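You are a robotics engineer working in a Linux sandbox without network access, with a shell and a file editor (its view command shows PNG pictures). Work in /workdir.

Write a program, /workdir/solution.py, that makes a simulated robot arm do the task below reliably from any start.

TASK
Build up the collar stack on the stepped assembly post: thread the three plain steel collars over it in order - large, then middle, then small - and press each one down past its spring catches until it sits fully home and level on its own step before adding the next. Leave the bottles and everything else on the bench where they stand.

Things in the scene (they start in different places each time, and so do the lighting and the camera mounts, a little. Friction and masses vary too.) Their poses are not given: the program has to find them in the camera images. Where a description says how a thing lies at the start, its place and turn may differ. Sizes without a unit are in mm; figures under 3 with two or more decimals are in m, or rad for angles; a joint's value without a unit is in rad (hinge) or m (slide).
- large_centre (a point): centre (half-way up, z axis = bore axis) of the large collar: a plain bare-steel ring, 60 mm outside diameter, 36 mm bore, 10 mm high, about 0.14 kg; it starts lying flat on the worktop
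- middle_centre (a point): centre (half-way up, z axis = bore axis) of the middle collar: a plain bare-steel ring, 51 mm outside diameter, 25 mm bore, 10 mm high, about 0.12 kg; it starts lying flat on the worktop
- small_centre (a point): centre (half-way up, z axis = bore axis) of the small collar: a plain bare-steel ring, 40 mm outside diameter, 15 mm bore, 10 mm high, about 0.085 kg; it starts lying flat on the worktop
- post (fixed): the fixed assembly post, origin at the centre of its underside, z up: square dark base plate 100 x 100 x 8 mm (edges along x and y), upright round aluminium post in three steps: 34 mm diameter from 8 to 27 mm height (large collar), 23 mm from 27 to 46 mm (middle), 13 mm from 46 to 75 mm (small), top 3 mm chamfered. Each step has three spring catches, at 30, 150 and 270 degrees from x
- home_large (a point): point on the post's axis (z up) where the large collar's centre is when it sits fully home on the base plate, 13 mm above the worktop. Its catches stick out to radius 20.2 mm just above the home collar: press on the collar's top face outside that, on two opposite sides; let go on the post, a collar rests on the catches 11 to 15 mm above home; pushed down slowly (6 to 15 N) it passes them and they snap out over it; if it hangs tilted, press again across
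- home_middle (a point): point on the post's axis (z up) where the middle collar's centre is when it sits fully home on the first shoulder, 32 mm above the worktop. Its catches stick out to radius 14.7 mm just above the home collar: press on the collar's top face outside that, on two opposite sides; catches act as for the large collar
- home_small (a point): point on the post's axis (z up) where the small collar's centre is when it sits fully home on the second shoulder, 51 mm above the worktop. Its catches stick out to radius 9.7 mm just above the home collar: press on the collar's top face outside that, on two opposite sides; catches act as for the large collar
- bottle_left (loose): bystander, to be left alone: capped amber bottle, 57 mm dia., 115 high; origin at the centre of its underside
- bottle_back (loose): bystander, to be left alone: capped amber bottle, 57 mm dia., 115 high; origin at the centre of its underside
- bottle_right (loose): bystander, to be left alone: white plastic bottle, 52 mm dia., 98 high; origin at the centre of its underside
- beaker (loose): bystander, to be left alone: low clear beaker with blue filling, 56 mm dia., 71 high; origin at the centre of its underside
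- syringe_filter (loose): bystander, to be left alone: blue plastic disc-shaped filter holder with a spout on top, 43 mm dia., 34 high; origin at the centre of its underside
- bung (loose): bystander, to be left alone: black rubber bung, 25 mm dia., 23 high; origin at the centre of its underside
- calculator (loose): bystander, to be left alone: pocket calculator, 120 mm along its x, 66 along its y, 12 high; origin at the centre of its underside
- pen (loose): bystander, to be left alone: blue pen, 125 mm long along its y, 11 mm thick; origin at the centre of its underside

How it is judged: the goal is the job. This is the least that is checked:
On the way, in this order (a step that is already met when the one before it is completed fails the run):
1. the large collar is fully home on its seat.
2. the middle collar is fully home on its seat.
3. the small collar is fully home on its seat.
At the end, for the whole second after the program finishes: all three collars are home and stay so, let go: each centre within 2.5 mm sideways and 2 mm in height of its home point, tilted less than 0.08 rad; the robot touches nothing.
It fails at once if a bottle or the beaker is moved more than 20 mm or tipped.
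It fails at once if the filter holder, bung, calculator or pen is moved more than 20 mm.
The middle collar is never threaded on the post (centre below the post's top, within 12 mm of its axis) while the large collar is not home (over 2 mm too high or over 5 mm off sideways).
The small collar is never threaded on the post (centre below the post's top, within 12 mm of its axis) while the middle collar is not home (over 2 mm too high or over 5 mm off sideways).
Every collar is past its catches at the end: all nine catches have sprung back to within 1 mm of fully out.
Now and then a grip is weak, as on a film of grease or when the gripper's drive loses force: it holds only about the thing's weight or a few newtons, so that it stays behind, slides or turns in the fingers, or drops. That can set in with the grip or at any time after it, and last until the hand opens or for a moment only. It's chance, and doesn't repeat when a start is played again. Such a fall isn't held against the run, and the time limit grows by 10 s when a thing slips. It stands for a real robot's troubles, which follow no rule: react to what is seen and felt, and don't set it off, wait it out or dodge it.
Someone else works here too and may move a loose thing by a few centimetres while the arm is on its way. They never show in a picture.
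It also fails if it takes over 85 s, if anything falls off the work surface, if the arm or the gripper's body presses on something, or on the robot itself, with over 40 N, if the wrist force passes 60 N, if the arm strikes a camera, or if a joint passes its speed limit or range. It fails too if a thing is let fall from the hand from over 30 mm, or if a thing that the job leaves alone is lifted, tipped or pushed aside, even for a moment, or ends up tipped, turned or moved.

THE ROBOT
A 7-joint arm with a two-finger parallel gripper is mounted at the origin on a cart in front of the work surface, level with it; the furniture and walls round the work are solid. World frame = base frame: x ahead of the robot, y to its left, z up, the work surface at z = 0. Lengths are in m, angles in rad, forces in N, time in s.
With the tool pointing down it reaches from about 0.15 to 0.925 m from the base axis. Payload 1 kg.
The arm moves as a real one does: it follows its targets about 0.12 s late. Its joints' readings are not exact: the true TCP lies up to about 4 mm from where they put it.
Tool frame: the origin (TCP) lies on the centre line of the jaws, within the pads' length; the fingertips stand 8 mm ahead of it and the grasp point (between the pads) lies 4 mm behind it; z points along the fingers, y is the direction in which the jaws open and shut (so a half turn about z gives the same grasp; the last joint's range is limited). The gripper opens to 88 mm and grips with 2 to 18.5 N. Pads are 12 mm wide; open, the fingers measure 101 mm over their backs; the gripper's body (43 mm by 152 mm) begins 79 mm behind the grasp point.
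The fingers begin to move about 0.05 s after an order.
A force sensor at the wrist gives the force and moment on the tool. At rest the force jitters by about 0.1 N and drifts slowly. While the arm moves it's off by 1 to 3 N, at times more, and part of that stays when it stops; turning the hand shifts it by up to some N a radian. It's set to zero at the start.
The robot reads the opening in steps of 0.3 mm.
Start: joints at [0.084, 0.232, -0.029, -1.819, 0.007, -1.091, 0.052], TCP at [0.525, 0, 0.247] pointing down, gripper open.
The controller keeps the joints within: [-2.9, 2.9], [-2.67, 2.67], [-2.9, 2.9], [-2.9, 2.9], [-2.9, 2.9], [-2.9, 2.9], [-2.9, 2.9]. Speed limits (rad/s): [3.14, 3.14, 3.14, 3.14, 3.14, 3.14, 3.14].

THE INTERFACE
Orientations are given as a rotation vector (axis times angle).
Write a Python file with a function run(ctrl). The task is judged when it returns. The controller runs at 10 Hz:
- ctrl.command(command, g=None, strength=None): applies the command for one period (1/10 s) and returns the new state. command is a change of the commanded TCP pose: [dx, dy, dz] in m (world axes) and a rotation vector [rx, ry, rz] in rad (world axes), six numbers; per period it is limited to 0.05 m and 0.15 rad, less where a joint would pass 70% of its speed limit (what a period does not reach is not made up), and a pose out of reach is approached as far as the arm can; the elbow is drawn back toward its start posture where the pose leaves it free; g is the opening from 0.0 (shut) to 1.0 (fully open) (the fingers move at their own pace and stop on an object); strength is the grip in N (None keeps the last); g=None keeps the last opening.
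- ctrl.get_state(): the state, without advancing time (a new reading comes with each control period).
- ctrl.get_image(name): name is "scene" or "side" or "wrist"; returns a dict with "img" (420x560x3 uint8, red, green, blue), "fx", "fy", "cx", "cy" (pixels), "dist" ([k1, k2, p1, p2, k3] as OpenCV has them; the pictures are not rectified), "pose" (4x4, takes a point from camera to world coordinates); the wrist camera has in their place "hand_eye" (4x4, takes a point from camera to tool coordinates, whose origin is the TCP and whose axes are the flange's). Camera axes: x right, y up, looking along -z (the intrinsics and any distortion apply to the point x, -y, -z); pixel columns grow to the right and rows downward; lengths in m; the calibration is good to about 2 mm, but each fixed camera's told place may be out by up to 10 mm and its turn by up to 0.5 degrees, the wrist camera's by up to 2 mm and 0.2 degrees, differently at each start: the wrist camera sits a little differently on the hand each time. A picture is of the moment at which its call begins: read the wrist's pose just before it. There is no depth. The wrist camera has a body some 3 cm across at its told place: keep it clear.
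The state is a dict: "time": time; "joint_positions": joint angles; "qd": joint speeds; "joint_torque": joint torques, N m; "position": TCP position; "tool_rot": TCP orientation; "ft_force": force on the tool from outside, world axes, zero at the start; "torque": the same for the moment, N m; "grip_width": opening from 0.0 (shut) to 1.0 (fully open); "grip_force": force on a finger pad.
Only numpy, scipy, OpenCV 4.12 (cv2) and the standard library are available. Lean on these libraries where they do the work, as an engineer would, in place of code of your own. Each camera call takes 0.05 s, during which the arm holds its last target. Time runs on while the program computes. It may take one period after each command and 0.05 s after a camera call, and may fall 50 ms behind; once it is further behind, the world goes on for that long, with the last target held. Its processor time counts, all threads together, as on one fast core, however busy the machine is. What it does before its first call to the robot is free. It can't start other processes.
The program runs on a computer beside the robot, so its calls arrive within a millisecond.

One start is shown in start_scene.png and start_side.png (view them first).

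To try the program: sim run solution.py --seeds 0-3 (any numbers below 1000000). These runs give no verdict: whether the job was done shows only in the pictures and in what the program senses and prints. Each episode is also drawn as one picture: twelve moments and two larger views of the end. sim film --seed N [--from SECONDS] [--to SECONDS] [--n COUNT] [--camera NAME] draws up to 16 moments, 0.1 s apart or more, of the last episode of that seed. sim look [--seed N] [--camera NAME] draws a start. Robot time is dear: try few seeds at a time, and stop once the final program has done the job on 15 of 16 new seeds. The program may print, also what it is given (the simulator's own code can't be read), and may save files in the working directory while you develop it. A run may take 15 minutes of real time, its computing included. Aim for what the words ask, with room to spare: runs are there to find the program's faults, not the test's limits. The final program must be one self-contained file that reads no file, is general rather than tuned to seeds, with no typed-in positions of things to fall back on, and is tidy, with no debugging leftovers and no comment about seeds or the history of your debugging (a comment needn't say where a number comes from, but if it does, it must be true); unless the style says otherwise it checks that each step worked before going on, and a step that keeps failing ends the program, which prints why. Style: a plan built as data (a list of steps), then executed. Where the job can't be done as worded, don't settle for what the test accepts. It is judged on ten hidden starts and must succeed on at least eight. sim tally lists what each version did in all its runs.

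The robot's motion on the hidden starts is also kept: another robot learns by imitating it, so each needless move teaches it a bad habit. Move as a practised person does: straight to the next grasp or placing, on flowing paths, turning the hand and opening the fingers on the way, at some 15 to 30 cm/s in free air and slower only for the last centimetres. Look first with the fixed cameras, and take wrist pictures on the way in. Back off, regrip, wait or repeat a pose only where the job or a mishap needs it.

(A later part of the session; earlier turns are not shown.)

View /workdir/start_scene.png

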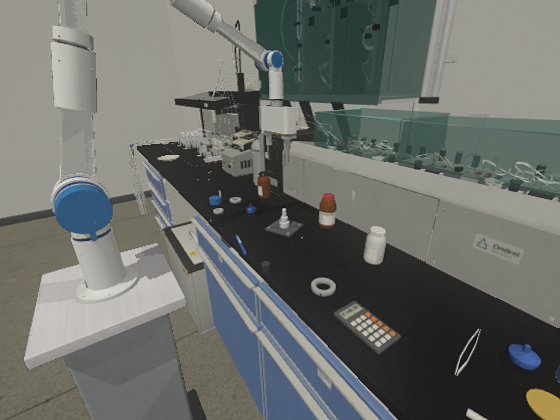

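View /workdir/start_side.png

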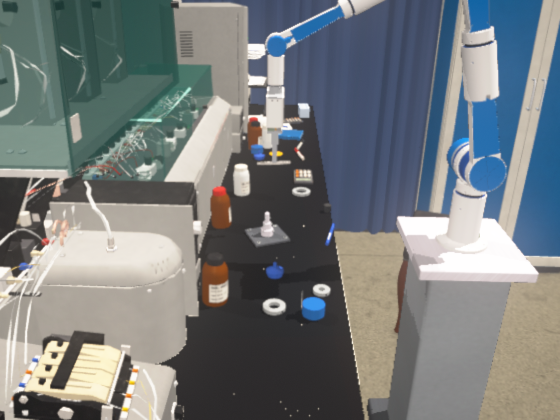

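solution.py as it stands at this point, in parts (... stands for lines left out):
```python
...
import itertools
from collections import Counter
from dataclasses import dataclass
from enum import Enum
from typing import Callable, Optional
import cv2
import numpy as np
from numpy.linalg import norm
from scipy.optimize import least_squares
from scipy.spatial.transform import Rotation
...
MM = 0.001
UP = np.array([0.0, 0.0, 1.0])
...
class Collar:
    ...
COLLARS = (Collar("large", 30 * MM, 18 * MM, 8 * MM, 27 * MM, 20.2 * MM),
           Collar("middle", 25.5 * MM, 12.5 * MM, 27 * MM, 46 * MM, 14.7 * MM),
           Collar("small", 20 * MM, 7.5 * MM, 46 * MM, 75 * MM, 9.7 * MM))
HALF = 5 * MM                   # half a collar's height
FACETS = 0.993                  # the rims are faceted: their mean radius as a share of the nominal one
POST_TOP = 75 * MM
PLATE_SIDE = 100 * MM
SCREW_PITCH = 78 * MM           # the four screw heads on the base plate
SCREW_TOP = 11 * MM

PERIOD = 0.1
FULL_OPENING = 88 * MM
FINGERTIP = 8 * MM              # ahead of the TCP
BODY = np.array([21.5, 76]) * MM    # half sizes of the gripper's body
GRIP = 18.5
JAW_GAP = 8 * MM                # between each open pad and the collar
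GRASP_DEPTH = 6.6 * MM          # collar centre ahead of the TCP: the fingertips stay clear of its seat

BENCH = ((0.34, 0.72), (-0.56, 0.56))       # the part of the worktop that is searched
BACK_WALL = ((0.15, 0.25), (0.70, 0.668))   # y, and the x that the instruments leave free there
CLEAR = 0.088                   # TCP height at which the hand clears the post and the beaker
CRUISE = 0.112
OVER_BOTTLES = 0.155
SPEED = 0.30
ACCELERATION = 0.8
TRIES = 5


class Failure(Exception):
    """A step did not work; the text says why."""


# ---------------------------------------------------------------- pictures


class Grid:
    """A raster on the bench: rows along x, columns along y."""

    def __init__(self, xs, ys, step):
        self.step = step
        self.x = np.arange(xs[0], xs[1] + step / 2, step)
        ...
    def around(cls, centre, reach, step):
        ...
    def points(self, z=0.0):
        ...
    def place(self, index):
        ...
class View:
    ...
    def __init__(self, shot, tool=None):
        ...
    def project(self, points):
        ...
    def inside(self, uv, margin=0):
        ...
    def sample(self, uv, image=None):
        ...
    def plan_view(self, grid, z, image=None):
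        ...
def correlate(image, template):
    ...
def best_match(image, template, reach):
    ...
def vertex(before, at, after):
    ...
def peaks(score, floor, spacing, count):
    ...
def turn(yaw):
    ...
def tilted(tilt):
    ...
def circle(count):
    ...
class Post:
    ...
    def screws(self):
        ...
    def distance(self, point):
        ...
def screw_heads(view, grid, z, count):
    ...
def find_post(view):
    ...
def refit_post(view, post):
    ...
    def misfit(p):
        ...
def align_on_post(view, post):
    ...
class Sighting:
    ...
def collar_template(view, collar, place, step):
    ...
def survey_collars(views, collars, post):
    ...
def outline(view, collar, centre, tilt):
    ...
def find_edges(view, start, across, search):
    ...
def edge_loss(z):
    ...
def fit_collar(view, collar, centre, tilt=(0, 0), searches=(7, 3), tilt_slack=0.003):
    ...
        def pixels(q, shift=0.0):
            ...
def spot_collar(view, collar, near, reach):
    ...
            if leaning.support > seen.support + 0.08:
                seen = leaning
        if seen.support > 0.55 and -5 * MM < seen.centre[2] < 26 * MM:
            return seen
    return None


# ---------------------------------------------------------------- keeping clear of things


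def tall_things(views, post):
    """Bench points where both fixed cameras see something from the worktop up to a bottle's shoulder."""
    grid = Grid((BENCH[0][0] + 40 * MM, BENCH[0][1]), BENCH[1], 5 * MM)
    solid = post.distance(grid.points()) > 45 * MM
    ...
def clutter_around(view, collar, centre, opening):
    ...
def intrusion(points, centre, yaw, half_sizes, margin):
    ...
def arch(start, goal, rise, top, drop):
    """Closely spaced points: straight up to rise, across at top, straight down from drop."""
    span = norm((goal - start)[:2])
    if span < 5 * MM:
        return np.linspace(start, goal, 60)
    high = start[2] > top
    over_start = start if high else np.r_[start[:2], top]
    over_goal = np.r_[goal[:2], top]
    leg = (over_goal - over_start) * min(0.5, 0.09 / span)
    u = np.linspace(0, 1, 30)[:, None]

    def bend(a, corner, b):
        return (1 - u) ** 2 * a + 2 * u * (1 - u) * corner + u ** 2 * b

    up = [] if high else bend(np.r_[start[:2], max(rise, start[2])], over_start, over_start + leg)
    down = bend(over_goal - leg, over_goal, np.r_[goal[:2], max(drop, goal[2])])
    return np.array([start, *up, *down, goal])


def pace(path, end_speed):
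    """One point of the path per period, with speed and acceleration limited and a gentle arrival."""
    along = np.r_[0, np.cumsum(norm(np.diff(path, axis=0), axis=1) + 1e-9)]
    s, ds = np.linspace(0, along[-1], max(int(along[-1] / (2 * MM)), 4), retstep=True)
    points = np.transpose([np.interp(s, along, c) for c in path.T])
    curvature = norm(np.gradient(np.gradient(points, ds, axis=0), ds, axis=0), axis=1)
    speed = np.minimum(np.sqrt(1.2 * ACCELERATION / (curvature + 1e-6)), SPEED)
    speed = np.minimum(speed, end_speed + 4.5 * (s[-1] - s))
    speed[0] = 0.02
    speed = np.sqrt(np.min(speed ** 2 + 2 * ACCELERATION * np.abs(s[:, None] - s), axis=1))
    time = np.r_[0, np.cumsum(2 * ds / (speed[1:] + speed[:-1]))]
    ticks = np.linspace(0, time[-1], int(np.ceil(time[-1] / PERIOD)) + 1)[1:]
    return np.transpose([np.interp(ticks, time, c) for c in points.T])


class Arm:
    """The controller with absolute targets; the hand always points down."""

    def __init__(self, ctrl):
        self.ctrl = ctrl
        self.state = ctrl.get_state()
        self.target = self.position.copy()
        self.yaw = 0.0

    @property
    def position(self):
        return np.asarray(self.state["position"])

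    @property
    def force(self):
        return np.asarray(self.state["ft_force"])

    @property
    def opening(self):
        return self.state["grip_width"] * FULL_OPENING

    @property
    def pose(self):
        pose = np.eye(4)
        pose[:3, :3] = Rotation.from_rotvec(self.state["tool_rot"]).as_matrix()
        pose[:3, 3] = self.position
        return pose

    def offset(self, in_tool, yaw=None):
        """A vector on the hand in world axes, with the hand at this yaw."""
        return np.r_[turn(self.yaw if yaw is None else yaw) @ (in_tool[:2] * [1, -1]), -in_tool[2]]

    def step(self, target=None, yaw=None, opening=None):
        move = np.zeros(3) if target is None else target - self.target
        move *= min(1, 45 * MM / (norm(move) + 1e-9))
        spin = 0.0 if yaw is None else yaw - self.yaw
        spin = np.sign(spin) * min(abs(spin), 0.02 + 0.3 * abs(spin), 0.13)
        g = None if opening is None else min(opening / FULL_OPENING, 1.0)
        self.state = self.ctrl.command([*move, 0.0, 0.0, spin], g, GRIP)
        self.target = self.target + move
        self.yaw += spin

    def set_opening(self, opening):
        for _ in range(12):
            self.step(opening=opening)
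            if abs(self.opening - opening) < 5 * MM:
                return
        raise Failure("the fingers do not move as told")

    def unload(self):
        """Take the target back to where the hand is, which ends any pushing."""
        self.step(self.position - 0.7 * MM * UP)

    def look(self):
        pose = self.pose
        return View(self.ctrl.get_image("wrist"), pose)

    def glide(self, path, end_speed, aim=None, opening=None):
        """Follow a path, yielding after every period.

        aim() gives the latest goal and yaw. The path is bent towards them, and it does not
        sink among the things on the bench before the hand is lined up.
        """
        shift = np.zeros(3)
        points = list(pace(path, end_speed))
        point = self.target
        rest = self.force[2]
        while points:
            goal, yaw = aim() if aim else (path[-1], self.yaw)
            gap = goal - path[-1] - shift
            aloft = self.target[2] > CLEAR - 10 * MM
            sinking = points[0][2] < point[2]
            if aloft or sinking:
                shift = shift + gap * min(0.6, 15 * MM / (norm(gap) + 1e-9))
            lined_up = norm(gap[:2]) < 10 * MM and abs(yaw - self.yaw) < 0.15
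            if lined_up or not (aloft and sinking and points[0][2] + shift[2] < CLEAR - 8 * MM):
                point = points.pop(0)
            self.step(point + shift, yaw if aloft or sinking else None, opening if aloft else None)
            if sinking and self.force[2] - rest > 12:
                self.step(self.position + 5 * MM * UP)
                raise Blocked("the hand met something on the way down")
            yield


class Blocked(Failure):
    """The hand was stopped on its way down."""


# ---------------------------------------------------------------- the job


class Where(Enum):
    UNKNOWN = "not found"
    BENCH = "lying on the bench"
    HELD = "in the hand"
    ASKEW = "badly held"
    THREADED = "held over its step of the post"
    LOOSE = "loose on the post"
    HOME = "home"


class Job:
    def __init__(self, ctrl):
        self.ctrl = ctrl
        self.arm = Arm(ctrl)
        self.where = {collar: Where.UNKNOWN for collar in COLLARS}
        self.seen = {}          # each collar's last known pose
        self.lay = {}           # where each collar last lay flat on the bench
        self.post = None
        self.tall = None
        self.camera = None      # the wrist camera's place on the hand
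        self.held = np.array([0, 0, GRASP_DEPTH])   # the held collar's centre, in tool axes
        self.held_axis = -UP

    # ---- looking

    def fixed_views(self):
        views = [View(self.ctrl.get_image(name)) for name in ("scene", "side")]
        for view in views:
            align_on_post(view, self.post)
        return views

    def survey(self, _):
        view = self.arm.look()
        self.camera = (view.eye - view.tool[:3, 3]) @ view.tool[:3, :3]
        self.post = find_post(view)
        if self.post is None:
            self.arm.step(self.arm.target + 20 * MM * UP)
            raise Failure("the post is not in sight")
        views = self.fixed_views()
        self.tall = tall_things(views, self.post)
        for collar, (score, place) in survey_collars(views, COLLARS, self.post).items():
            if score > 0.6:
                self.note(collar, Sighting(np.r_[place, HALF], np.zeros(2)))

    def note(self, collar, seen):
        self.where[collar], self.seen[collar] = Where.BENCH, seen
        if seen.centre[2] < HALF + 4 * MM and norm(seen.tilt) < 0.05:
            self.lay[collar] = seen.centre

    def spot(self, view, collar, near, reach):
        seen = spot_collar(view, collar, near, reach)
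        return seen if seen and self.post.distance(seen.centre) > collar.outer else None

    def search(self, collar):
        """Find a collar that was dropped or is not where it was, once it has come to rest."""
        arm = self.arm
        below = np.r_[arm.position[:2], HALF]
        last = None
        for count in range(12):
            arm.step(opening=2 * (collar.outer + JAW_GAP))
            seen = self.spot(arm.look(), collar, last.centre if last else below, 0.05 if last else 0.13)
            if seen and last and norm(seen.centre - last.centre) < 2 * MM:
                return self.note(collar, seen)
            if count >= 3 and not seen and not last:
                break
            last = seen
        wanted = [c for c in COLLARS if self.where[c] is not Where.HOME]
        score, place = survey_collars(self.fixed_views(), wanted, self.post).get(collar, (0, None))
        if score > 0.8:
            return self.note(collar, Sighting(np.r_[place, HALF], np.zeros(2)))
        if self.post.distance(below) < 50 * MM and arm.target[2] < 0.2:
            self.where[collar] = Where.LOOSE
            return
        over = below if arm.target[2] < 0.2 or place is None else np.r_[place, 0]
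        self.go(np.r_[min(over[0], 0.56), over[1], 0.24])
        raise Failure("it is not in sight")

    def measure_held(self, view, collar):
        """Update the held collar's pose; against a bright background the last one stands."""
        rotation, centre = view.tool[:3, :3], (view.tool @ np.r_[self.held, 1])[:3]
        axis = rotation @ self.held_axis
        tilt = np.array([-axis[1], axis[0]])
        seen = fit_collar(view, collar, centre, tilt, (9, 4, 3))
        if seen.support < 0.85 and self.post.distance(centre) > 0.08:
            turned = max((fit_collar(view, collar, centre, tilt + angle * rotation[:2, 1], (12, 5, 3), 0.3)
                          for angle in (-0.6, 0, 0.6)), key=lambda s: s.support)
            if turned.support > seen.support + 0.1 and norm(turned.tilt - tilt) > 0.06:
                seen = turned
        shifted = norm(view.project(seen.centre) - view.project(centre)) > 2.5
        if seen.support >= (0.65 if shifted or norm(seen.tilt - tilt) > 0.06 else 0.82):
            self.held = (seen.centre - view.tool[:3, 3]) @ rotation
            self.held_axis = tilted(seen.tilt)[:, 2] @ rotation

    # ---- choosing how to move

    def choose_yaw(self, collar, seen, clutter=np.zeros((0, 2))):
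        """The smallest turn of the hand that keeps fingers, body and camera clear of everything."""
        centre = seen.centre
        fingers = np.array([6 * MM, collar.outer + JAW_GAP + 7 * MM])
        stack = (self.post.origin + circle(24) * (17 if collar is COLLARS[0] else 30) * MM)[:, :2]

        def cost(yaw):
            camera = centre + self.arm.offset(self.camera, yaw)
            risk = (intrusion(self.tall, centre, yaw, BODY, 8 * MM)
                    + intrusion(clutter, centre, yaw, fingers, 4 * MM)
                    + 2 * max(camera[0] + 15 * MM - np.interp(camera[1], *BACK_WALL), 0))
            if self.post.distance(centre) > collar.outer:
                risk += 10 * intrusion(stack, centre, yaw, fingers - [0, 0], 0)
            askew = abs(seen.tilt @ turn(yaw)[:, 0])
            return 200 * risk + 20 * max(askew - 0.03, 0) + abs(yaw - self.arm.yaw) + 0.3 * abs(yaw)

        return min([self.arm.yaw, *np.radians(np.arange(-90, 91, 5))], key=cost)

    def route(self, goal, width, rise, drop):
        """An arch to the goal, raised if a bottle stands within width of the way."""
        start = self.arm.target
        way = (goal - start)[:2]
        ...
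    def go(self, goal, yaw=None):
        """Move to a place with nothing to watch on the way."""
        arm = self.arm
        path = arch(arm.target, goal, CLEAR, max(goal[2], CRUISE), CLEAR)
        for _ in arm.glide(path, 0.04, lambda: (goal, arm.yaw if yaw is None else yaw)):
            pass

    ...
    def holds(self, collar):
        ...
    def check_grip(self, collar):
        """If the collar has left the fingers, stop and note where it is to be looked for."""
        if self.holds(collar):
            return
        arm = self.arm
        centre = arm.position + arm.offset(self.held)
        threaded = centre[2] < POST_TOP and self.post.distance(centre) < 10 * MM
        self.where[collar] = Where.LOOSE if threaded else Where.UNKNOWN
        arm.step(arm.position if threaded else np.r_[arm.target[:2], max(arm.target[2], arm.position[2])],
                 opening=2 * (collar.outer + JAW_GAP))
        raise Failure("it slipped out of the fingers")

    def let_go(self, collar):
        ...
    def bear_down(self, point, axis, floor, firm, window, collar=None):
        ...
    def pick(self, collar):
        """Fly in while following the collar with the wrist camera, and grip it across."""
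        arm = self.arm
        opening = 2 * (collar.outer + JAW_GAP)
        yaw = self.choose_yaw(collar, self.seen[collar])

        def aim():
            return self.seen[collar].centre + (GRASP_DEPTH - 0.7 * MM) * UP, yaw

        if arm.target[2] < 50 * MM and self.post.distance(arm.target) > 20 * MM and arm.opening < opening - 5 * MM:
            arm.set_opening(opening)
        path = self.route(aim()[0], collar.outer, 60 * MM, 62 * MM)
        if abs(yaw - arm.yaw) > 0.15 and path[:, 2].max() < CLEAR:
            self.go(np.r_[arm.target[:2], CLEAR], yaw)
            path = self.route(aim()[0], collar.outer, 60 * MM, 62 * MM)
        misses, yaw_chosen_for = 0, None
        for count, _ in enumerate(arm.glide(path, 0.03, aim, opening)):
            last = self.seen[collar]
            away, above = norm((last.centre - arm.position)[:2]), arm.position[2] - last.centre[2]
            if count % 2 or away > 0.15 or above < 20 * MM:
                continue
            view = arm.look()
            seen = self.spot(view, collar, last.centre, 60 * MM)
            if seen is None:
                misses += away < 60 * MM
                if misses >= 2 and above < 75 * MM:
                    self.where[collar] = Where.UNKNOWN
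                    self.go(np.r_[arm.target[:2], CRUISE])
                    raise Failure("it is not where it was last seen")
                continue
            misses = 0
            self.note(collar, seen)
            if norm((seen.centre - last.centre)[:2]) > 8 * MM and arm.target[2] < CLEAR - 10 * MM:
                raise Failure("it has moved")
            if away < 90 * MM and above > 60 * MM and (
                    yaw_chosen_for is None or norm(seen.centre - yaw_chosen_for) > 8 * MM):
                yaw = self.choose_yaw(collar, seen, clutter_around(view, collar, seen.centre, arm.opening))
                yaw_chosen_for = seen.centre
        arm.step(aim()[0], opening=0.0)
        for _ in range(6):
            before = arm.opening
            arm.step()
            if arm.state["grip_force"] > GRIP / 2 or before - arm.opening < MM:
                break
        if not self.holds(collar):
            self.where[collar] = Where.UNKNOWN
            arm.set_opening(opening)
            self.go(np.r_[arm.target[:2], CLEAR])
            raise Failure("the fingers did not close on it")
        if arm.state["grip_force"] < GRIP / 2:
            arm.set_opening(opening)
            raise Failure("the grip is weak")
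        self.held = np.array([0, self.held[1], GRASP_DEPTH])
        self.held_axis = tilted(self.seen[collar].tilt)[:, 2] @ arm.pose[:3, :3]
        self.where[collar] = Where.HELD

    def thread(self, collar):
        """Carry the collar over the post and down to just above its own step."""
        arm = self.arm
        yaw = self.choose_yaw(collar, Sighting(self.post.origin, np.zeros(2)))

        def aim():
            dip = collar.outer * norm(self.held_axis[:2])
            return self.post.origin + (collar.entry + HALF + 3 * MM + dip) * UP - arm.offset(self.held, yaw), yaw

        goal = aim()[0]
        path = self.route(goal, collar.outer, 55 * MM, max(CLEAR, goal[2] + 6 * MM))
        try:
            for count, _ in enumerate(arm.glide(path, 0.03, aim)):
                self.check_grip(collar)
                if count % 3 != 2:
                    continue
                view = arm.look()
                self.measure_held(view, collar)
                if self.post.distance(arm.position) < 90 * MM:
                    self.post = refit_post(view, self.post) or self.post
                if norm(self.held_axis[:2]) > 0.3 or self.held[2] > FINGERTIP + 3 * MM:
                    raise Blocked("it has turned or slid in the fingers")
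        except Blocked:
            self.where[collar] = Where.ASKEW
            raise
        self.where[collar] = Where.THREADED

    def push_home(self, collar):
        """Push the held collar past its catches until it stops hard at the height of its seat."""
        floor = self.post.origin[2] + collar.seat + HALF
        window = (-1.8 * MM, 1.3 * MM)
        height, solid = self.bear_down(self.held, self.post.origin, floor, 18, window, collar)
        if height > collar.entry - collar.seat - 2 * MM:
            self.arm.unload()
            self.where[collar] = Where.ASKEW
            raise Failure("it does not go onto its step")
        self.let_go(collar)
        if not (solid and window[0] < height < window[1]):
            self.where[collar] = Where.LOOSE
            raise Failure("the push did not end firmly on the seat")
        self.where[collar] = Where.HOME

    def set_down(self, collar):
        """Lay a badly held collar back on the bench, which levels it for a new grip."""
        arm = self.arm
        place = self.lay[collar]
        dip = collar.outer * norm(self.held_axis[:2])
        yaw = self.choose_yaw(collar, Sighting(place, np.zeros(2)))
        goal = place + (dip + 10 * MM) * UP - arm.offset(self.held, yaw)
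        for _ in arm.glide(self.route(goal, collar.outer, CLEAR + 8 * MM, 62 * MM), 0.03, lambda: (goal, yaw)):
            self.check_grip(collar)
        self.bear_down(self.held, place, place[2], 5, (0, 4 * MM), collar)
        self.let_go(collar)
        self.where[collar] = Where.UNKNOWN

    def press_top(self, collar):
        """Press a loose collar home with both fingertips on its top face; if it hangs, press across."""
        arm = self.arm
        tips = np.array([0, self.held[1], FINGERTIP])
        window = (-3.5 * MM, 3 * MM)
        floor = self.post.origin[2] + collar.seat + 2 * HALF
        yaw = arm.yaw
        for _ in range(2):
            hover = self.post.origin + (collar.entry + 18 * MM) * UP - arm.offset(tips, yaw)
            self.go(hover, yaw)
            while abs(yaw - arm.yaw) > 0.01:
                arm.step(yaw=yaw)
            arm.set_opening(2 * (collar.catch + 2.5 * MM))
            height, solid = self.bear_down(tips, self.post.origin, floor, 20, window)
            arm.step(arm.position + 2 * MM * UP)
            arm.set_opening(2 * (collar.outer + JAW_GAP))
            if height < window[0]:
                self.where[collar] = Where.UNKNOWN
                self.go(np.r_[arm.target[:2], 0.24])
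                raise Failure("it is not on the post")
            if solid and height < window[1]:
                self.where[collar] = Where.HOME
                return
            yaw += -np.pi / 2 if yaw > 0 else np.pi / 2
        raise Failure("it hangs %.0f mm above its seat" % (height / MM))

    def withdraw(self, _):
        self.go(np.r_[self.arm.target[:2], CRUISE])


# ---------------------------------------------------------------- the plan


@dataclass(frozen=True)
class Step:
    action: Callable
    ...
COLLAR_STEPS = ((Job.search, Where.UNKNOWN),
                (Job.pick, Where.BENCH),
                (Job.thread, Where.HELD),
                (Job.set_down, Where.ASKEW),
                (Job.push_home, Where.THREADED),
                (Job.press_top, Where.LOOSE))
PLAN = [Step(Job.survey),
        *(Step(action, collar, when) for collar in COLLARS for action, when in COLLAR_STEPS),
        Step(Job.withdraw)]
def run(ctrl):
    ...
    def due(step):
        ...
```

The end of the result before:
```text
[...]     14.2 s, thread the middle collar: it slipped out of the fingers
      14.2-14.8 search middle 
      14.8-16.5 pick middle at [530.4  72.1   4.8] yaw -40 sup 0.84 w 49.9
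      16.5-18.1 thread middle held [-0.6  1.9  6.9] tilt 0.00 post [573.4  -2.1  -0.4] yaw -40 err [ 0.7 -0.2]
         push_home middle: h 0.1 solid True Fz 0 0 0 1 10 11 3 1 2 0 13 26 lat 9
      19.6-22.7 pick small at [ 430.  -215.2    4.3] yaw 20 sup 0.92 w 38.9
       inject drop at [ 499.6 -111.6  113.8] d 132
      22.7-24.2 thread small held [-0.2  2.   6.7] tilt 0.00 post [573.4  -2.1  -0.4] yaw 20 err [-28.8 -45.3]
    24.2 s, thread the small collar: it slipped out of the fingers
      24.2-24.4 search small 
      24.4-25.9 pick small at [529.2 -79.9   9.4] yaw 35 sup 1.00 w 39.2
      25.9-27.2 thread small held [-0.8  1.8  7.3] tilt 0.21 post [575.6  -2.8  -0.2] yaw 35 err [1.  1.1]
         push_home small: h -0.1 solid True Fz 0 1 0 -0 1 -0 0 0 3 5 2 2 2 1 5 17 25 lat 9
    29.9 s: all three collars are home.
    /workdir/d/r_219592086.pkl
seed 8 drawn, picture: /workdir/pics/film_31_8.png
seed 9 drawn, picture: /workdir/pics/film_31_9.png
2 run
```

```bash
cd /workdir; cat > t8.py <<'E'
from solution import *
import pickle,sys,glob
np.set_printoptions(precision=1,suppress=True,linewidth=220)
def tool(s):
    T=np.eye(4);T[:3,:3]=Rotation.from_rotvec(s['tool_rot']).as_matrix();T[:3,3]=s['position'];return T
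def prof(v,C,post):
    rad=circle(64);H=np.arange(-2,19)*MM;best=[]
    for h in H:
        sc=[]
        for dx,dy in itertools.product((-.6,0,.6),repeat=2):
            c=post+[dx*MM,dy*MM,C.seat+2*HALF+h]
            pts=c+rad[:,None]*(C.outer*FACETS+np.array([-.7,.7])*MM)[:,None]
            p=v.sample(v.project(pts));sc.append(np.mean(np.minimum(np.abs(p[:,0]-p[:,1])/(p[:,0]+p[:,1]),.05)))
        best.append(max(sc))
    return H,np.array(best)
T=[]
for f in sorted(glob.glob('d/r_*.pkl')):
  D=pickle.load(open(f,'rb'))
  for k,(n,st,s,im) in enumerate(D['I']):
    if st.startswith('after'):
        C=[c for c in COLLARS if c.name in st][0];ev=[e for e in D['ev'] if e[5]>k][0];v=View(im,tool(s))
        H,b=prof(v,C,ev[3][0]);print(f,C.name,round(H[b.argmax()]*1e3),(b*1e3).astype(int))
        T.append(im['img'][170:420,205:455,::-1])
T+=[T[0]*0]*8
cv2.imwrite('d/t.png',np.vstack([np.hstack(T[k:k+6]) for k in range(0,24,6)]))
E
python3 t8.py
```

View /workdir/d/t.png

View /workdir/pics/film_29_12.png

```text
d/r_219289780.pkl large -2 [43 43 43 40 33 25 22 19 18 15 14 14 12 11 12 14 16 17 17 18 13]
d/r_219289780.pkl middle -2 [42 41 40 34 32 21 21 19 18 18 16 15 14 15 15 15 18 18 17 17 15]
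d/r_219289780.pkl small -2 [43 42 42 39 35 30 24 20 17 15 13 13 13 13 14 14 14 15 14 13 10]
d/r_219296177.pkl large 0 [44 45 46 43 31 24 18 17 15 14 14 13 13 12 12 13 17 18 19 18 15]
d/r_219296177.pkl middle -2 [44 43 43 41 32 24 20 19 19 18 18 16 17 18 18 20 20 20 19 19 20]
d/r_219296177.pkl small -2 [49 48 48 45 35 28 24 22 21 20 21 21 18 17 14 14 13 14 14 17 18]
d/r_219303033.pkl large 0 [46 46 46 44 34 25 21 17 14 12 11 11 10 11 11 14 17 17 18 16 17]
d/r_219303033.pkl middle -1 [43 43 43 41 29 22 20 17 16 15 15 14 15 14 15 17 17 16 15 15 17]
d/r_219303033.pkl small -1 [48 48 47 47 39 26 23 20 19 19 18 17 17 17 16 15 17 19 19 19 17]
d/r_219304357.pkl large 0 [41 42 42 40 33 29 22 20 18 16 14 12 12 12 12 14 14 17 18 17 15]
d/r_219304357.pkl middle -2 [36 36 35 33 28 26 21 21 20 19 18 18 17 18 20 22 22 23 20 21 16]
d/r_219304357.pkl small -2 [38 38 37 35 33 27 23 21 19 16 18 16 17 19 19 19 20 18 16 15 15]
d/r_219413432.pkl large 15 [15 15 15 15 17 20 20 22 25 27 29 30 31 29 32 39 43 44 44 37 29]
d/r_219413432.pkl middle 15 [19 19 18 17 17 17 17 19 20 20 22 22 24 27 27 33 41 42 41 36 25]
d/r_219413432.pkl small 16 [21 19 19 18 16 16 19 20 23 26 28 29 28 25 27 36 47 47 47 45 35]
d/r_219569759.pkl large 0 [45 45 45 45 38 30 22 19 17 13 12 12 12 12 12 12 14 15 17 16 16]
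d/r_219569759.pkl middle -2 [43 42 43 41 34 32 27 21 18 16 15 16 17 18 18 17 17 15 14 14 15]
d/r_219569759.pkl small -2 [47 46 45 40 30 20 18 18 18 15 15 15 13 13 13 12 12 12 12 12 12]
d/r_219592086.pkl large -1 [46 46 46 46 38 31 24 19 16 15 14 14 13 12 12 12 13 16 17 19 21]
d/r_219592086.pkl middle -1 [46 46 45 45 36 26 20 17 18 18 16 16 18 20 19 22 23 20 19 18 17]
d/r_219592086.pkl small -1 [47 48 47 46 45 37 29 25 22 22 24 21 21 21 21 21 18 18 17 15 15]
```

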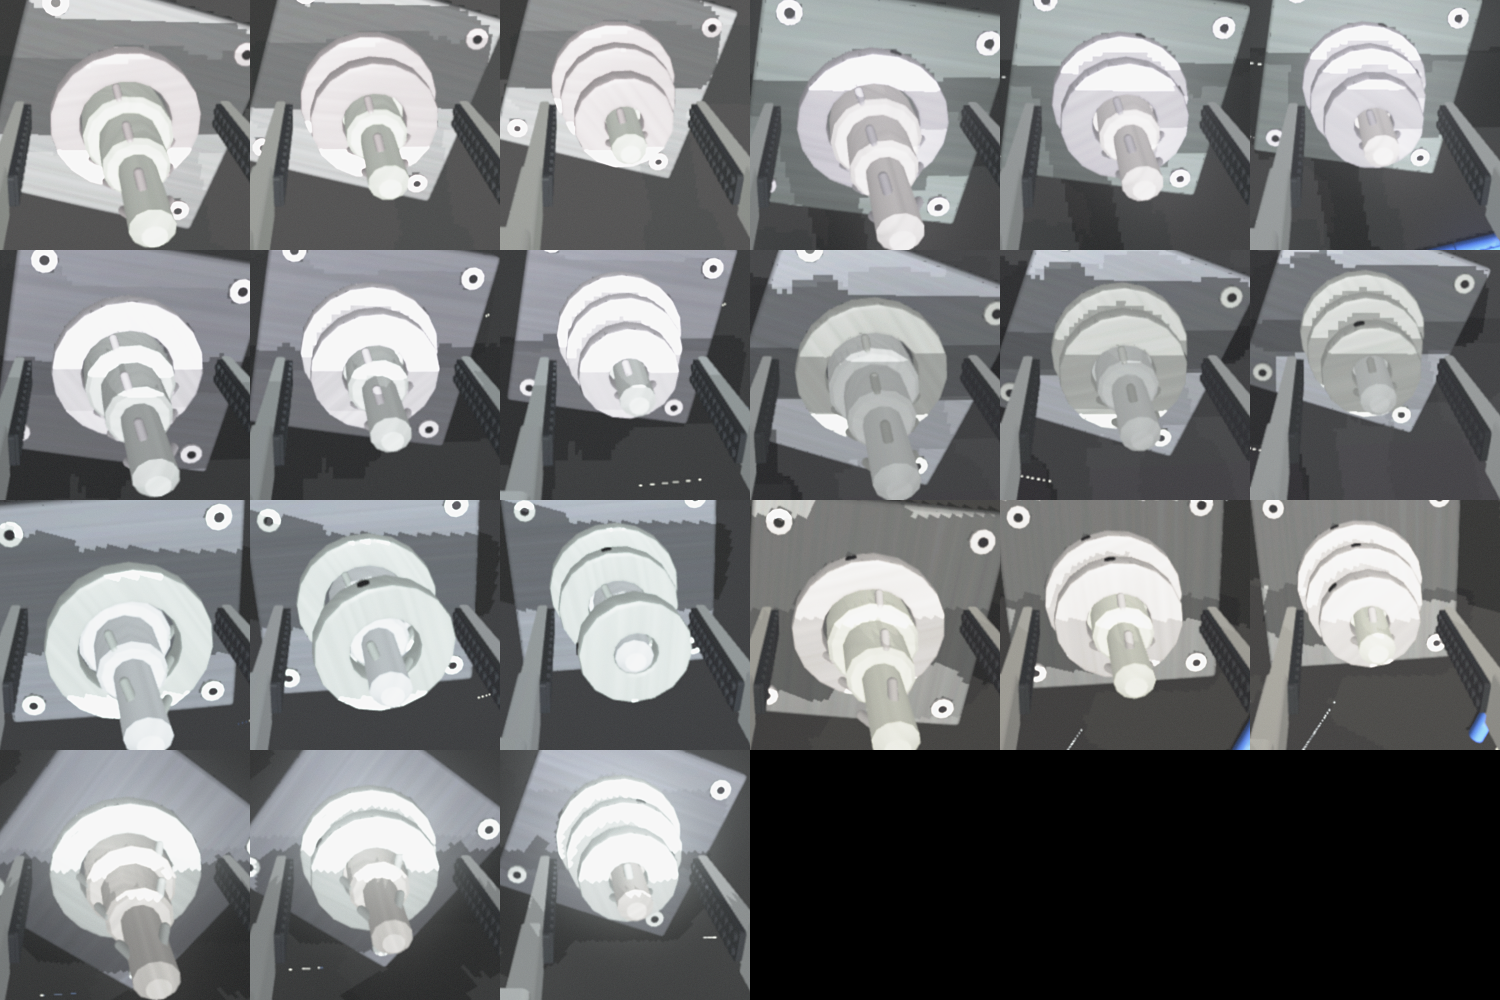

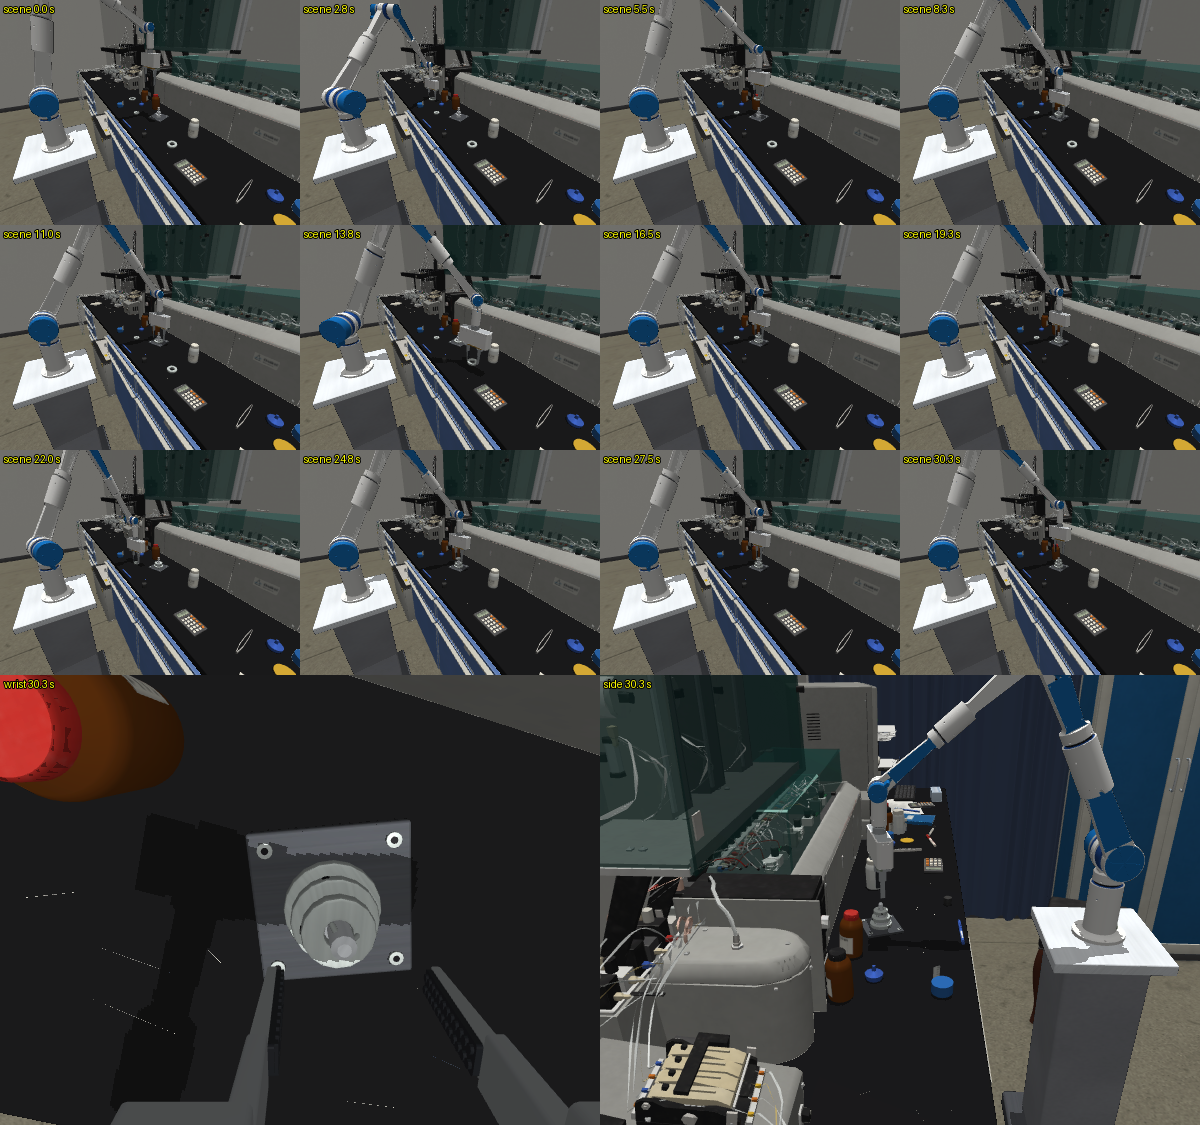

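```bash
cd /workdir; python3 - <<'E'
s=open('solution.py').read()
def rep(a,b):
    global s
    assert s.count(a)==1,a
    s=s.replace(a,b)
rep('''# ---------------------------------------------------------------- keeping clear''','''def height_on_post(view, collar, post):
    """How far above home the collar sits: where along the post its top rim shows the most edge."""
    heights = np.arange(-2, 25) * MM
    plays = Grid.around((0, 0), 0.6 * MM, 0.6 * MM).points().reshape(-1, 3)
    centres = post.origin + plays + (collar.seat + 2 * HALF + heights)[:, None, None] * UP
    inner, outer = (view.sample(view.project(centres.reshape(-1, 1, 3) + circle(64) * radius))
                    for radius in collar.outer * FACETS + np.array([-0.7, 0.7]) * MM)
    edge = np.minimum(np.abs(inner - outer) / (inner + outer + 1), 0.05).mean(1)
    return heights[edge.argmax() // len(plays)]


# ---------------------------------------------------------------- keeping clear''')
rep('''    if span < 5 * MM:
''','''    if span < np.clip(0.4 * (start[2] - goal[2]), 5 * MM, 15 * MM):
''')
rep('''        for _ in range(12):
            self.step(opening=opening)
            if abs(self.opening - opening) < 5 * MM:
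                return
        raise Failure("the fingers do not move as told")

    def unload(self):
        """Take the target back to where the hand is, which ends any pushing."""
        self.step(self.position - 0.7 * MM * UP)
''','''        """Move the fingers; if they drag on something, ease the hand up until they are free."""
        ease = 0.0
        for count in range(12):
            before = self.opening
            self.step(self.target + ease * UP, opening=opening)
            if abs(self.opening - opening) < 5 * MM:
                return
            ease = MM if count and abs(self.opening - before) < MM else 0.0
        raise Failure("the fingers do not move as told")

    def unload(self):
        """Take the target back to where the hand is, which ends any pushing."""
        self.step(self.position - SAG * UP)
''')
rep("FINGERTIP = 8","SAG = 0.7 * MM                  # the hand comes to rest about this far above its target\nFINGERTIP = 8")
s=s.replace('SAG','REST_OFFSET').replace("REST_OFFSET = 0.7 * MM                  #","REST_OFFSET = 0.7 * MM          #")
rep("(GRASP_DEPTH - 0.7 * MM)","(GRASP_DEPTH - REST_OFFSET)")
rep('''class Blocked(Failure):
    """The hand was stopped on its way down."""


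''','')
rep('''says why."""
''','''says why."""


class Blocked(Failure):
    """The hand cannot go on along its path."""
''')
rep('''        self.post = None
''','''        self.bumps = np.zeros((0, 2))   # where the fingers have met something unseen
        self.post = None
''')
rep('''        centre = seen.centre
        fingers =''','''        centre = seen.centre
        clutter = np.r_[clutter, self.bumps]
        fingers =''')
rep("fingers - [0, 0], 0)","fingers, 0)")
a=s.index('    def pick(');b=s.index('    def thread(')
s=s[:a]+'''    def approach(self, collar, opening):
        """Fly in over the collar and down around it, following it with the wrist camera."""
        arm = self.arm
        yaw = self.choose_yaw(collar, self.seen[collar])

        def aim():
            return self.seen[collar].centre + (GRASP_DEPTH - REST_OFFSET) * UP, yaw

        if abs(yaw - arm.yaw) > 0.15 and norm((aim()[0] - arm.target)[:2]) < 15 * MM and arm.target[2] < CLEAR:
            self.go(np.r_[arm.target[:2], CLEAR])
        path = self.route(aim()[0], collar.outer, 60 * MM, 62 * MM)
        misses, yaw_chosen_at = 0, np.full(3, np.inf)
        for count, _ in enumerate(arm.glide(path, 0.03, aim, opening)):
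            last = self.seen[collar]
            away, above = norm((last.centre - arm.position)[:2]), arm.position[2] - last.centre[2]
            if count % 2 or away > 0.15 or above < 20 * MM:
                continue
            view = arm.look()
            seen = self.spot(view, collar, last.centre, 60 * MM)
            if seen is None:
                misses += away < 60 * MM
                if misses >= 2 and above < 75 * MM:
                    self.where[collar] = Where.UNKNOWN
                    self.go(np.r_[arm.target[:2], CRUISE])
                    raise Failure("it is not where it was last seen")
                continue
            misses = 0
            self.note(collar, seen)
            if norm((seen.centre - last.centre)[:2]) > 8 * MM and arm.target[2] < CLEAR - 10 * MM:
                raise Failure("it has moved")
            if away < 90 * MM and above > 60 * MM and norm(seen.centre - yaw_chosen_at) > 8 * MM:
                yaw = self.choose_yaw(collar, seen, clutter_around(view, collar, seen.centre, arm.opening))
                yaw_chosen_at = seen.centre
        arm.step(aim()[0], opening=0.0)

    def pick(self, collar):
        """Grip the collar across its outside."""
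        arm = self.arm
        opening = 2 * (collar.outer + JAW_GAP)
        try:
            self.approach(collar, opening)
        except Blocked:
            fingers = np.outer([-1, 1], turn(arm.yaw)[:, 1]) * (opening / 2 + 3 * MM)
            self.bumps = np.r_[self.bumps, arm.position[:2] + fingers]
            self.go(np.r_[arm.target[:2], CRUISE])
            raise
        for _ in range(6):
            before = arm.opening
            arm.step()
            if arm.state["grip_force"] > GRIP / 2 or before - arm.opening < MM:
                break
        if not self.holds(collar):
            self.where[collar] = Where.UNKNOWN
            arm.set_opening(opening)
            self.go(np.r_[arm.target[:2], CLEAR])
            raise Failure("the fingers did not close on it")
        self.held = np.array([0, self.held[1], GRASP_DEPTH])
        self.held_axis = tilted(self.seen[collar].tilt)[:, 2] @ arm.pose[:3, :3]
        self.where[collar] = Where.HELD

'''+s[b:]
rep('''                if norm(self.held_axis[:2]) > 0.3 or self.held[2] > FINGERTIP + 3 * MM:
                    raise Blocked("it has turned or slid in the fingers")
''','''                if norm(self.held_axis[:2]) > 0.3:
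                    raise Blocked("it has turned in the fingers")
                if self.held[2] > FINGERTIP + 2.5 * MM and norm((arm.position - self.lay[collar])[:2]) < 40 * MM:
                    raise Blocked("it is sliding out of the fingers")
''')
rep('''        self.let_go(collar)
        if not (solid and window[0] < height < window[1]):
            self.where[collar] = Where.LOOSE
            raise Failure("the push did not end firmly on the seat")
''','''        self.where[collar] = Where.LOOSE
        self.let_go(collar)
        if not (solid and window[0] < height < window[1]):
            raise Failure("the push did not end firmly on the seat")
        if not self.looks_home(collar):
            raise Failure("it is seen to sit too high")
''')
rep('''        self.let_go(collar)
        self.where[collar] = Where.UNKNOWN
''','''        self.where[collar] = Where.UNKNOWN
        self.let_go(collar)
''')
rep('''    # ---- choosing how''','''    def looks_home(self, collar):
        view = self.arm.look()
        self.post = refit_post(view, self.post) or self.post
        return height_on_post(view, collar, self.post) < 2.5 * MM

    # ---- choosing how''')
a=s.index('    def press_top(');b=s.index('    def withdraw(')
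s=s[:a]+'''    def press_top(self, collar):
        """Press a loose collar home with both fingertips on its top face; if it hangs, press across."""
        arm = self.arm
        tips = np.array([0, self.held[1], FINGERTIP])
        window = (-3.5 * MM, 3 * MM)
        yaw = arm.yaw

        def hover():
            return self.post.origin + (collar.entry + 18 * MM) * UP - arm.offset(tips, yaw)

        for _ in range(2):
            self.go(hover(), yaw)
            self.post = refit_post(arm.look(), self.post) or self.post
            arm.step(hover())
            arm.set_opening(2 * (collar.catch + 2.5 * MM))
            floor = self.post.origin[2] + collar.seat + 2 * HALF
            height, solid = self.bear_down(tips, self.post.origin, floor, 20, window)
            arm.step(arm.position + 2 * MM * UP)
            arm.set_opening(2 * (collar.outer + JAW_GAP))
            if height < window[0]:
                self.where[collar] = Where.UNKNOWN
                self.go(np.r_[arm.target[:2], OVERVIEW])
                raise Failure("it is not on the post")
            if solid and height < window[1] and self.looks_home(collar):
                self.where[collar] = Where.HOME
                return
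            yaw = self.choose_yaw(collar, Sighting(self.post.origin, np.zeros(2)),
                                  wish=yaw - np.copysign(np.pi / 2, yaw))
        raise Failure("it hangs %.0f mm above its seat" % (height / MM))

'''+s[b:]
rep("clutter=np.zeros((0, 2))):","clutter=np.zeros((0, 2)), wish=None):")
rep('''        centre = seen.centre
        clutter''','''        centre = seen.centre
        wish = self.arm.yaw if wish is None else wish
        clutter''')
rep("abs(yaw - self.arm.yaw) + 0.3","abs(yaw - wish) + 0.3")
rep("min([self.arm.yaw, *np","min([wish, *np")
rep("over[1], 0.24])","over[1], OVERVIEW])")
s=s.replace("arm.target[2] < 0.2","arm.target[2] < OVER_BOTTLES + 20 * MM")
rep("SPEED = 0.30","OVERVIEW = 0.24                 # for a wide wrist picture when a collar is lost\nSPEED = 0.30")
rep('''        for _ in arm.glide(path, 0.04, lambda: (goal, arm.yaw if yaw is None else yaw)):
            pass
''','''        yaw = arm.yaw if yaw is None else yaw
        for _ in arm.glide(path, 0.04, lambda: (goal, yaw)):
            pass
        while abs(yaw - arm.yaw) > 0.01:
            arm.step(yaw=yaw)
''')
open('solution.py','w').write(s)
t=open('tail.py').read();t=t[:t.index('_lg=Job')]
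t+='''
_hp=height_on_post
def height_on_post(*a):
    h=_hp(*a);print('     seen h %.0f'%(h*1e3));return h
'''
open('tail.py','w').write(t)
E
cat > f3.py <<'E'
_done=set()
def _fault(c,cmd,g,st):
    j=_LOG.get('job');n=_LOG['step']
    if n=='thread large' and n not in _done:
        _done.add(n);g=.71;print('   inject stay behind')
    elif n=='thread large' and 1 not in _done and j.where[COLLARS[0]] is Where.HELD and j.arm.opening>.061: g=0.
    if n=='pick middle' and n not in _done and j.arm.target[2]<.075 and cmd[2]<0:
        _done.add(n);C=COLLARS[1];j.seen[C]=Sighting(j.seen[C].centre+[.012,-.015,0],np.zeros(2));print('   inject move')
    if n=='thread small' and n not in _done and j.post.distance(j.arm.position)<.1:
        _done.add(n);raise Blocked('injected turn')
    return cmd,g,st
E
cat solution.py tail.py > dev.py; (cat dev.py f2.py; echo "DIST=dict(large=.03,middle=.025,small=.015)") > devf2.py; cat dev.py f3.py > devf3.py
sim run devf2.py --seeds 14-16; sim run devf3.py --seeds 10
```

```text
seed 14: ran (27.76 s, 0.31 s of it while the program computed)
  peaks (forces smoothed over 0.04 s; joint_speed as a share of its limit): {'wrist_N': 30.18, 'joint_speed': 0.46}
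  printed:
      0.0-2.8 pick large at [ 464.8 -222.9    6.3] yaw 35 sup 0.87 w 59.2
       inject drop at [536.4 -96.9 109.6] d 29
      2.8-4.4 thread large held [-0.8  1.3  7.2] tilt 0.00 post [551.3 -71.9  -0. ] yaw 35 err [ 1.  -0.3]
    4.4 s, thread the large collar: it slipped out of the fingers
      4.4-5.0 search large 
         press_top large: h 0.3 solid True Fz -0 -0 -0 -0 3 10 15 6 3 1 -0 16 29 lat 9
         seen h 0
      5.0-7.8 press_top large 
      7.8-10.5 pick middle at [411.  226.3   5.7] yaw 35 sup 0.92 w 49.2
       inject drop at [544.8 -59.3 103.3] d 14
      10.5-12.8 thread middle held [-0.4  1.4  7.2] tilt 0.00 post [551.2 -71.9  -0.2] yaw 35 err [0.  0.4]
    12.8 s, thread the middle collar: it slipped out of the fingers
         press_top middle: h 0.3 solid True Fz 0 0 1 6 8 5 6 4 1 0 10 22 lat 7
         seen h 0
      12.8-15.0 press_top middle 
      15.0-18.0 pick small at [540.1 353.    4.9] yaw 10 sup 0.95 w 39.2
      18.0-18.4 thread small held [0.  1.4 6.6] tilt 0.00 post [551.2 -72.1  -0.4] yaw 10 err [-10.2 423.7]
    18.4 s, thread the small collar: it slipped out of the fingers
      18.4-18.7 search small 
      18.7-19.6 pick small at [537.2 340.8   4.7] yaw 10 sup 0.96 w 38.9
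       inject drop at [544.2 -60.9 104.3] d 12
      19.6-22.4 thread small held [4.6 1.2 5.3] tilt 0.01 post [550.3 -71.5  -0.1] yaw 10 err [ 1.1 -0.4]
    22.4 s, thread the small collar: it slipped out of the fingers
      22.4-22.9 search small 
         press_top small: h 0.3 solid True Fz -0 0 -0 -0 -0 0 1 0 0 6 9 0 0 0 -0 15 23 lat 6
         seen h -2
      22.9-25.8 press_top small 
    26.5 s: all three collars are home.
    /workdir/d/r_219835410.pkl
seed 15: ran (26.93 s, 0.33 s of it while the program computed)
  peaks (forces smoothed over 0.04 s; joint_speed as a share of its limit): {'wrist_N': 38.93, 'joint_speed': 0.23}
  printed:
      0.0-2.8 pick large at [471.1 272.2   5.9] yaw 5 sup 0.95 w 57.9
       inject drop at [498.8  16.3 108.1] d 27
      2.8-4.9 thread large held [-0.4 -0.8  6.2] tilt 0.01 post [500.3 -10.3   0. ] yaw 5 err [-0.5 -0.6]
    4.9 s, thread the large collar: it slipped out of the fingers
      4.9-5.4 search large 
         press_top large: h 0.1 solid True Fz 0 0 -0 3 7 8 4 2 7 3 1 11 27 lat 7
         seen h 0
      5.4-8.2 press_top large 
      8.2-11.3 pick middle at [529.5 385.4   6.2] yaw 30 sup 0.99 w 49.5
       inject drop at [504.5  12.3 108.2] d 24
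      11.3-13.8 thread middle held [-0.2 -0.9  6.2] tilt 0.01 post [501.7 -11.9   0.7] yaw 30 err [-0.5 -0.1]
    13.8 s, thread the middle collar: it slipped out of the fingers
      13.8-14.4 search middle 
         press_top middle: h -0.3 solid True Fz 0 0 -0 2 6 7 7 5 3 0 0 24 36 lat 13
         seen h -1
      14.4-17.1 press_top middle 
      17.1-19.5 pick small at [ 463.3 -255.3    6.1] yaw 30 sup 1.00 w 38.9
       inject drop at [501.8 -24.4 107.3] d 14
      19.5-21.5 thread small held [-0.6 -0.9  6.6] tilt 0.00 post [501.6 -10.5   0.5] yaw 30 err [ 0.1 -0.8]
    21.5 s, thread the small collar: it slipped out of the fingers
      21.5-22.1 search small 
         press_top small: h -1.2 solid True Fz 0 0 0 -0 -0 -0 0 0 0 2 8 -0 0 -0 0 17 26 lat 7
         seen h 0
      22.1-25.0 press_top small 
    25.6 s: all three collars are home.
    /workdir/d/r_219843080.pkl
seed 16: ran (25.9 s, 0.3 s of it while the program computed)
  peaks (forces smoothed over 0.04 s; joint_speed as a share of its limit): {'wrist_N': 32.39, 'joint_speed': 0.32}; upsets: ['collar_large was moved 20 mm at 1.1 s']
  printed:
      0.0-2.8 pick large at [519.2 305.6   6.3] yaw 0 sup 0.92 w 57.9
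       inject drop at [509.6   6.2 109. ] d 26
      2.8-4.9 thread large held [-0.4  0.7  7.2] tilt 0.00 post [507.6 -19.3   0.6] yaw 0 err [-0.6 -0.5]
    4.9 s, thread the large collar: it slipped out of the fingers
      4.9-5.5 search large 
         press_top large: h -0.6 solid True Fz 0 0 1 0 -0 0 1 6 4 1 -0 22 31 lat 7
         seen h 1
      5.5-8.3 press_top large 
      8.3-11.2 pick middle at [ 407.8 -313.     5.5] yaw 25 sup 0.96 w 49.9
       inject drop at [505.1 -31.3 102.6] d 11
      11.2-13.6 thread middle held [0.1 0.8 6.6] tilt 0.00 post [509.1 -20.3   0.8] yaw 25 err [ 1. -0.]
    13.6 s, thread the middle collar: it slipped out of the fingers
         press_top middle: h -0.7 solid True Fz -0 -0 -0 -0 3 12 13 5 3 0 0 19 29 lat 9
         seen h -1
      13.6-15.9 press_top middle 
      15.9-18.4 pick small at [412.2 232.1   5.7] yaw 25 sup 0.94 w 38.2
       inject drop at [506.  -11.6 105.6] d 9
      18.4-20.5 thread small held [-0.2  0.7  6.9] tilt 0.00 post [508.7 -20.3   0.7] yaw 25 err [ 1.2 -0.2]
    20.5 s, thread the small collar: it slipped out of the fingers
      20.5-21.1 search small 
         press_top small: h -0.7 solid True Fz 0 -0 0 0 0 0 -0 -0 0 4 8 -0 1 1 0 18 27 lat 9
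         seen h -1
      21.1-23.9 press_top small 
    24.6 s: all three collars are home.
    /workdir/d/r_219809268.pkl
seed 14 drawn, picture: /workdir/pics/film_34_14.png
seed 15 drawn, picture: /workdir/pics/film_34_15.png
seed 16 drawn, picture: /workdir/pics/film_34_16.png
3 run
seed 10: ran (30.21 s, 0.11 s of it while the program computed)
  peaks (forces smoothed over 0.04 s; joint_speed as a share of its limit): {'wrist_N': 30.68, 'joint_speed': 0.19}
  printed:
      0.0-2.3 pick large at [474.9 159.    4.8] yaw 0 sup 1.00 w 58.2
       inject stay behind
      2.3-2.9 thread large held [0.  0.  6.6] tilt 0.00 post [519.6 -86.7   0. ] yaw 0 err [-44.1 244.5]
    2.9 s, thread the large collar: it slipped out of the fingers
      2.9-3.1 search large 
      3.1-4.2 pick large at [475.  159.3   4.8] yaw 0 sup 0.99 w 58.2
      4.2-6.5 thread large held [-0.6 -0.2  7.6] tilt 0.01 post [520.7 -88.7  -1.3] yaw 0 err [0.6 0.3]
         push_home large: h -0.2 solid True Fz 0 0 0 0 11 16 11 1 3 4 16 27 lat 6
         seen h 0
       inject move
      8.0-9.7 pick middle at [ 544.7 -272.3    4.1] yaw 0 sup 0.98 w 66.8
    9.7 s, pick the middle collar: it has moved
      9.7-11.6 pick middle at [ 544.5 -272.4    3.9] yaw 0 sup 0.98 w 49.5
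      11.6-13.5 thread middle held [-0.5 -0.4  7. ] tilt 0.00 post [520.8 -88.6  -1. ] yaw 0 err [ 0.7 -0.4]
         push_home middle: h -0.5 solid True Fz -0 -0 -0 1 9 10 -0 1 2 -0 17 29 lat 9
         seen h -2
      15.0-18.0 pick small at [510.4 326.9   4.4] yaw 0 sup 1.00 w 38.6
      18.0-20.1 thread small held [-0.9 -0.2  7.9] tilt 0.01 post [519.6 -88.2  -2.1] yaw 0 err [-1.4 71.5]
    20.1 s, thread the small collar: injected turn
         set_down small: h -1.2 solid True Fz 0 0 0 0 0 7 17 lat 4
      20.1-23.2 set_down small 
      23.2-23.5 search small 
      23.5-23.8 pick small at [511.8 327.4   4.2] yaw 0 sup 0.99 w 38.6
      23.8-26.5 thread small held [-0.7 -0.2  7.2] tilt 0.01 post [520.6 -88.3  -1.2] yaw 0 err [-0.1 -0.8]
         push_home small: h -0.5 solid True Fz -0 0 0 -0 0 1 1 2 8 2 1 1 1 16 25 lat 6
         seen h -2
    28.9 s: all three collars are home.
    /workdir/d/r_219987439.pkl
seed 10 drawn, picture: /workdir/pics/film_35_10.png
1 run
```

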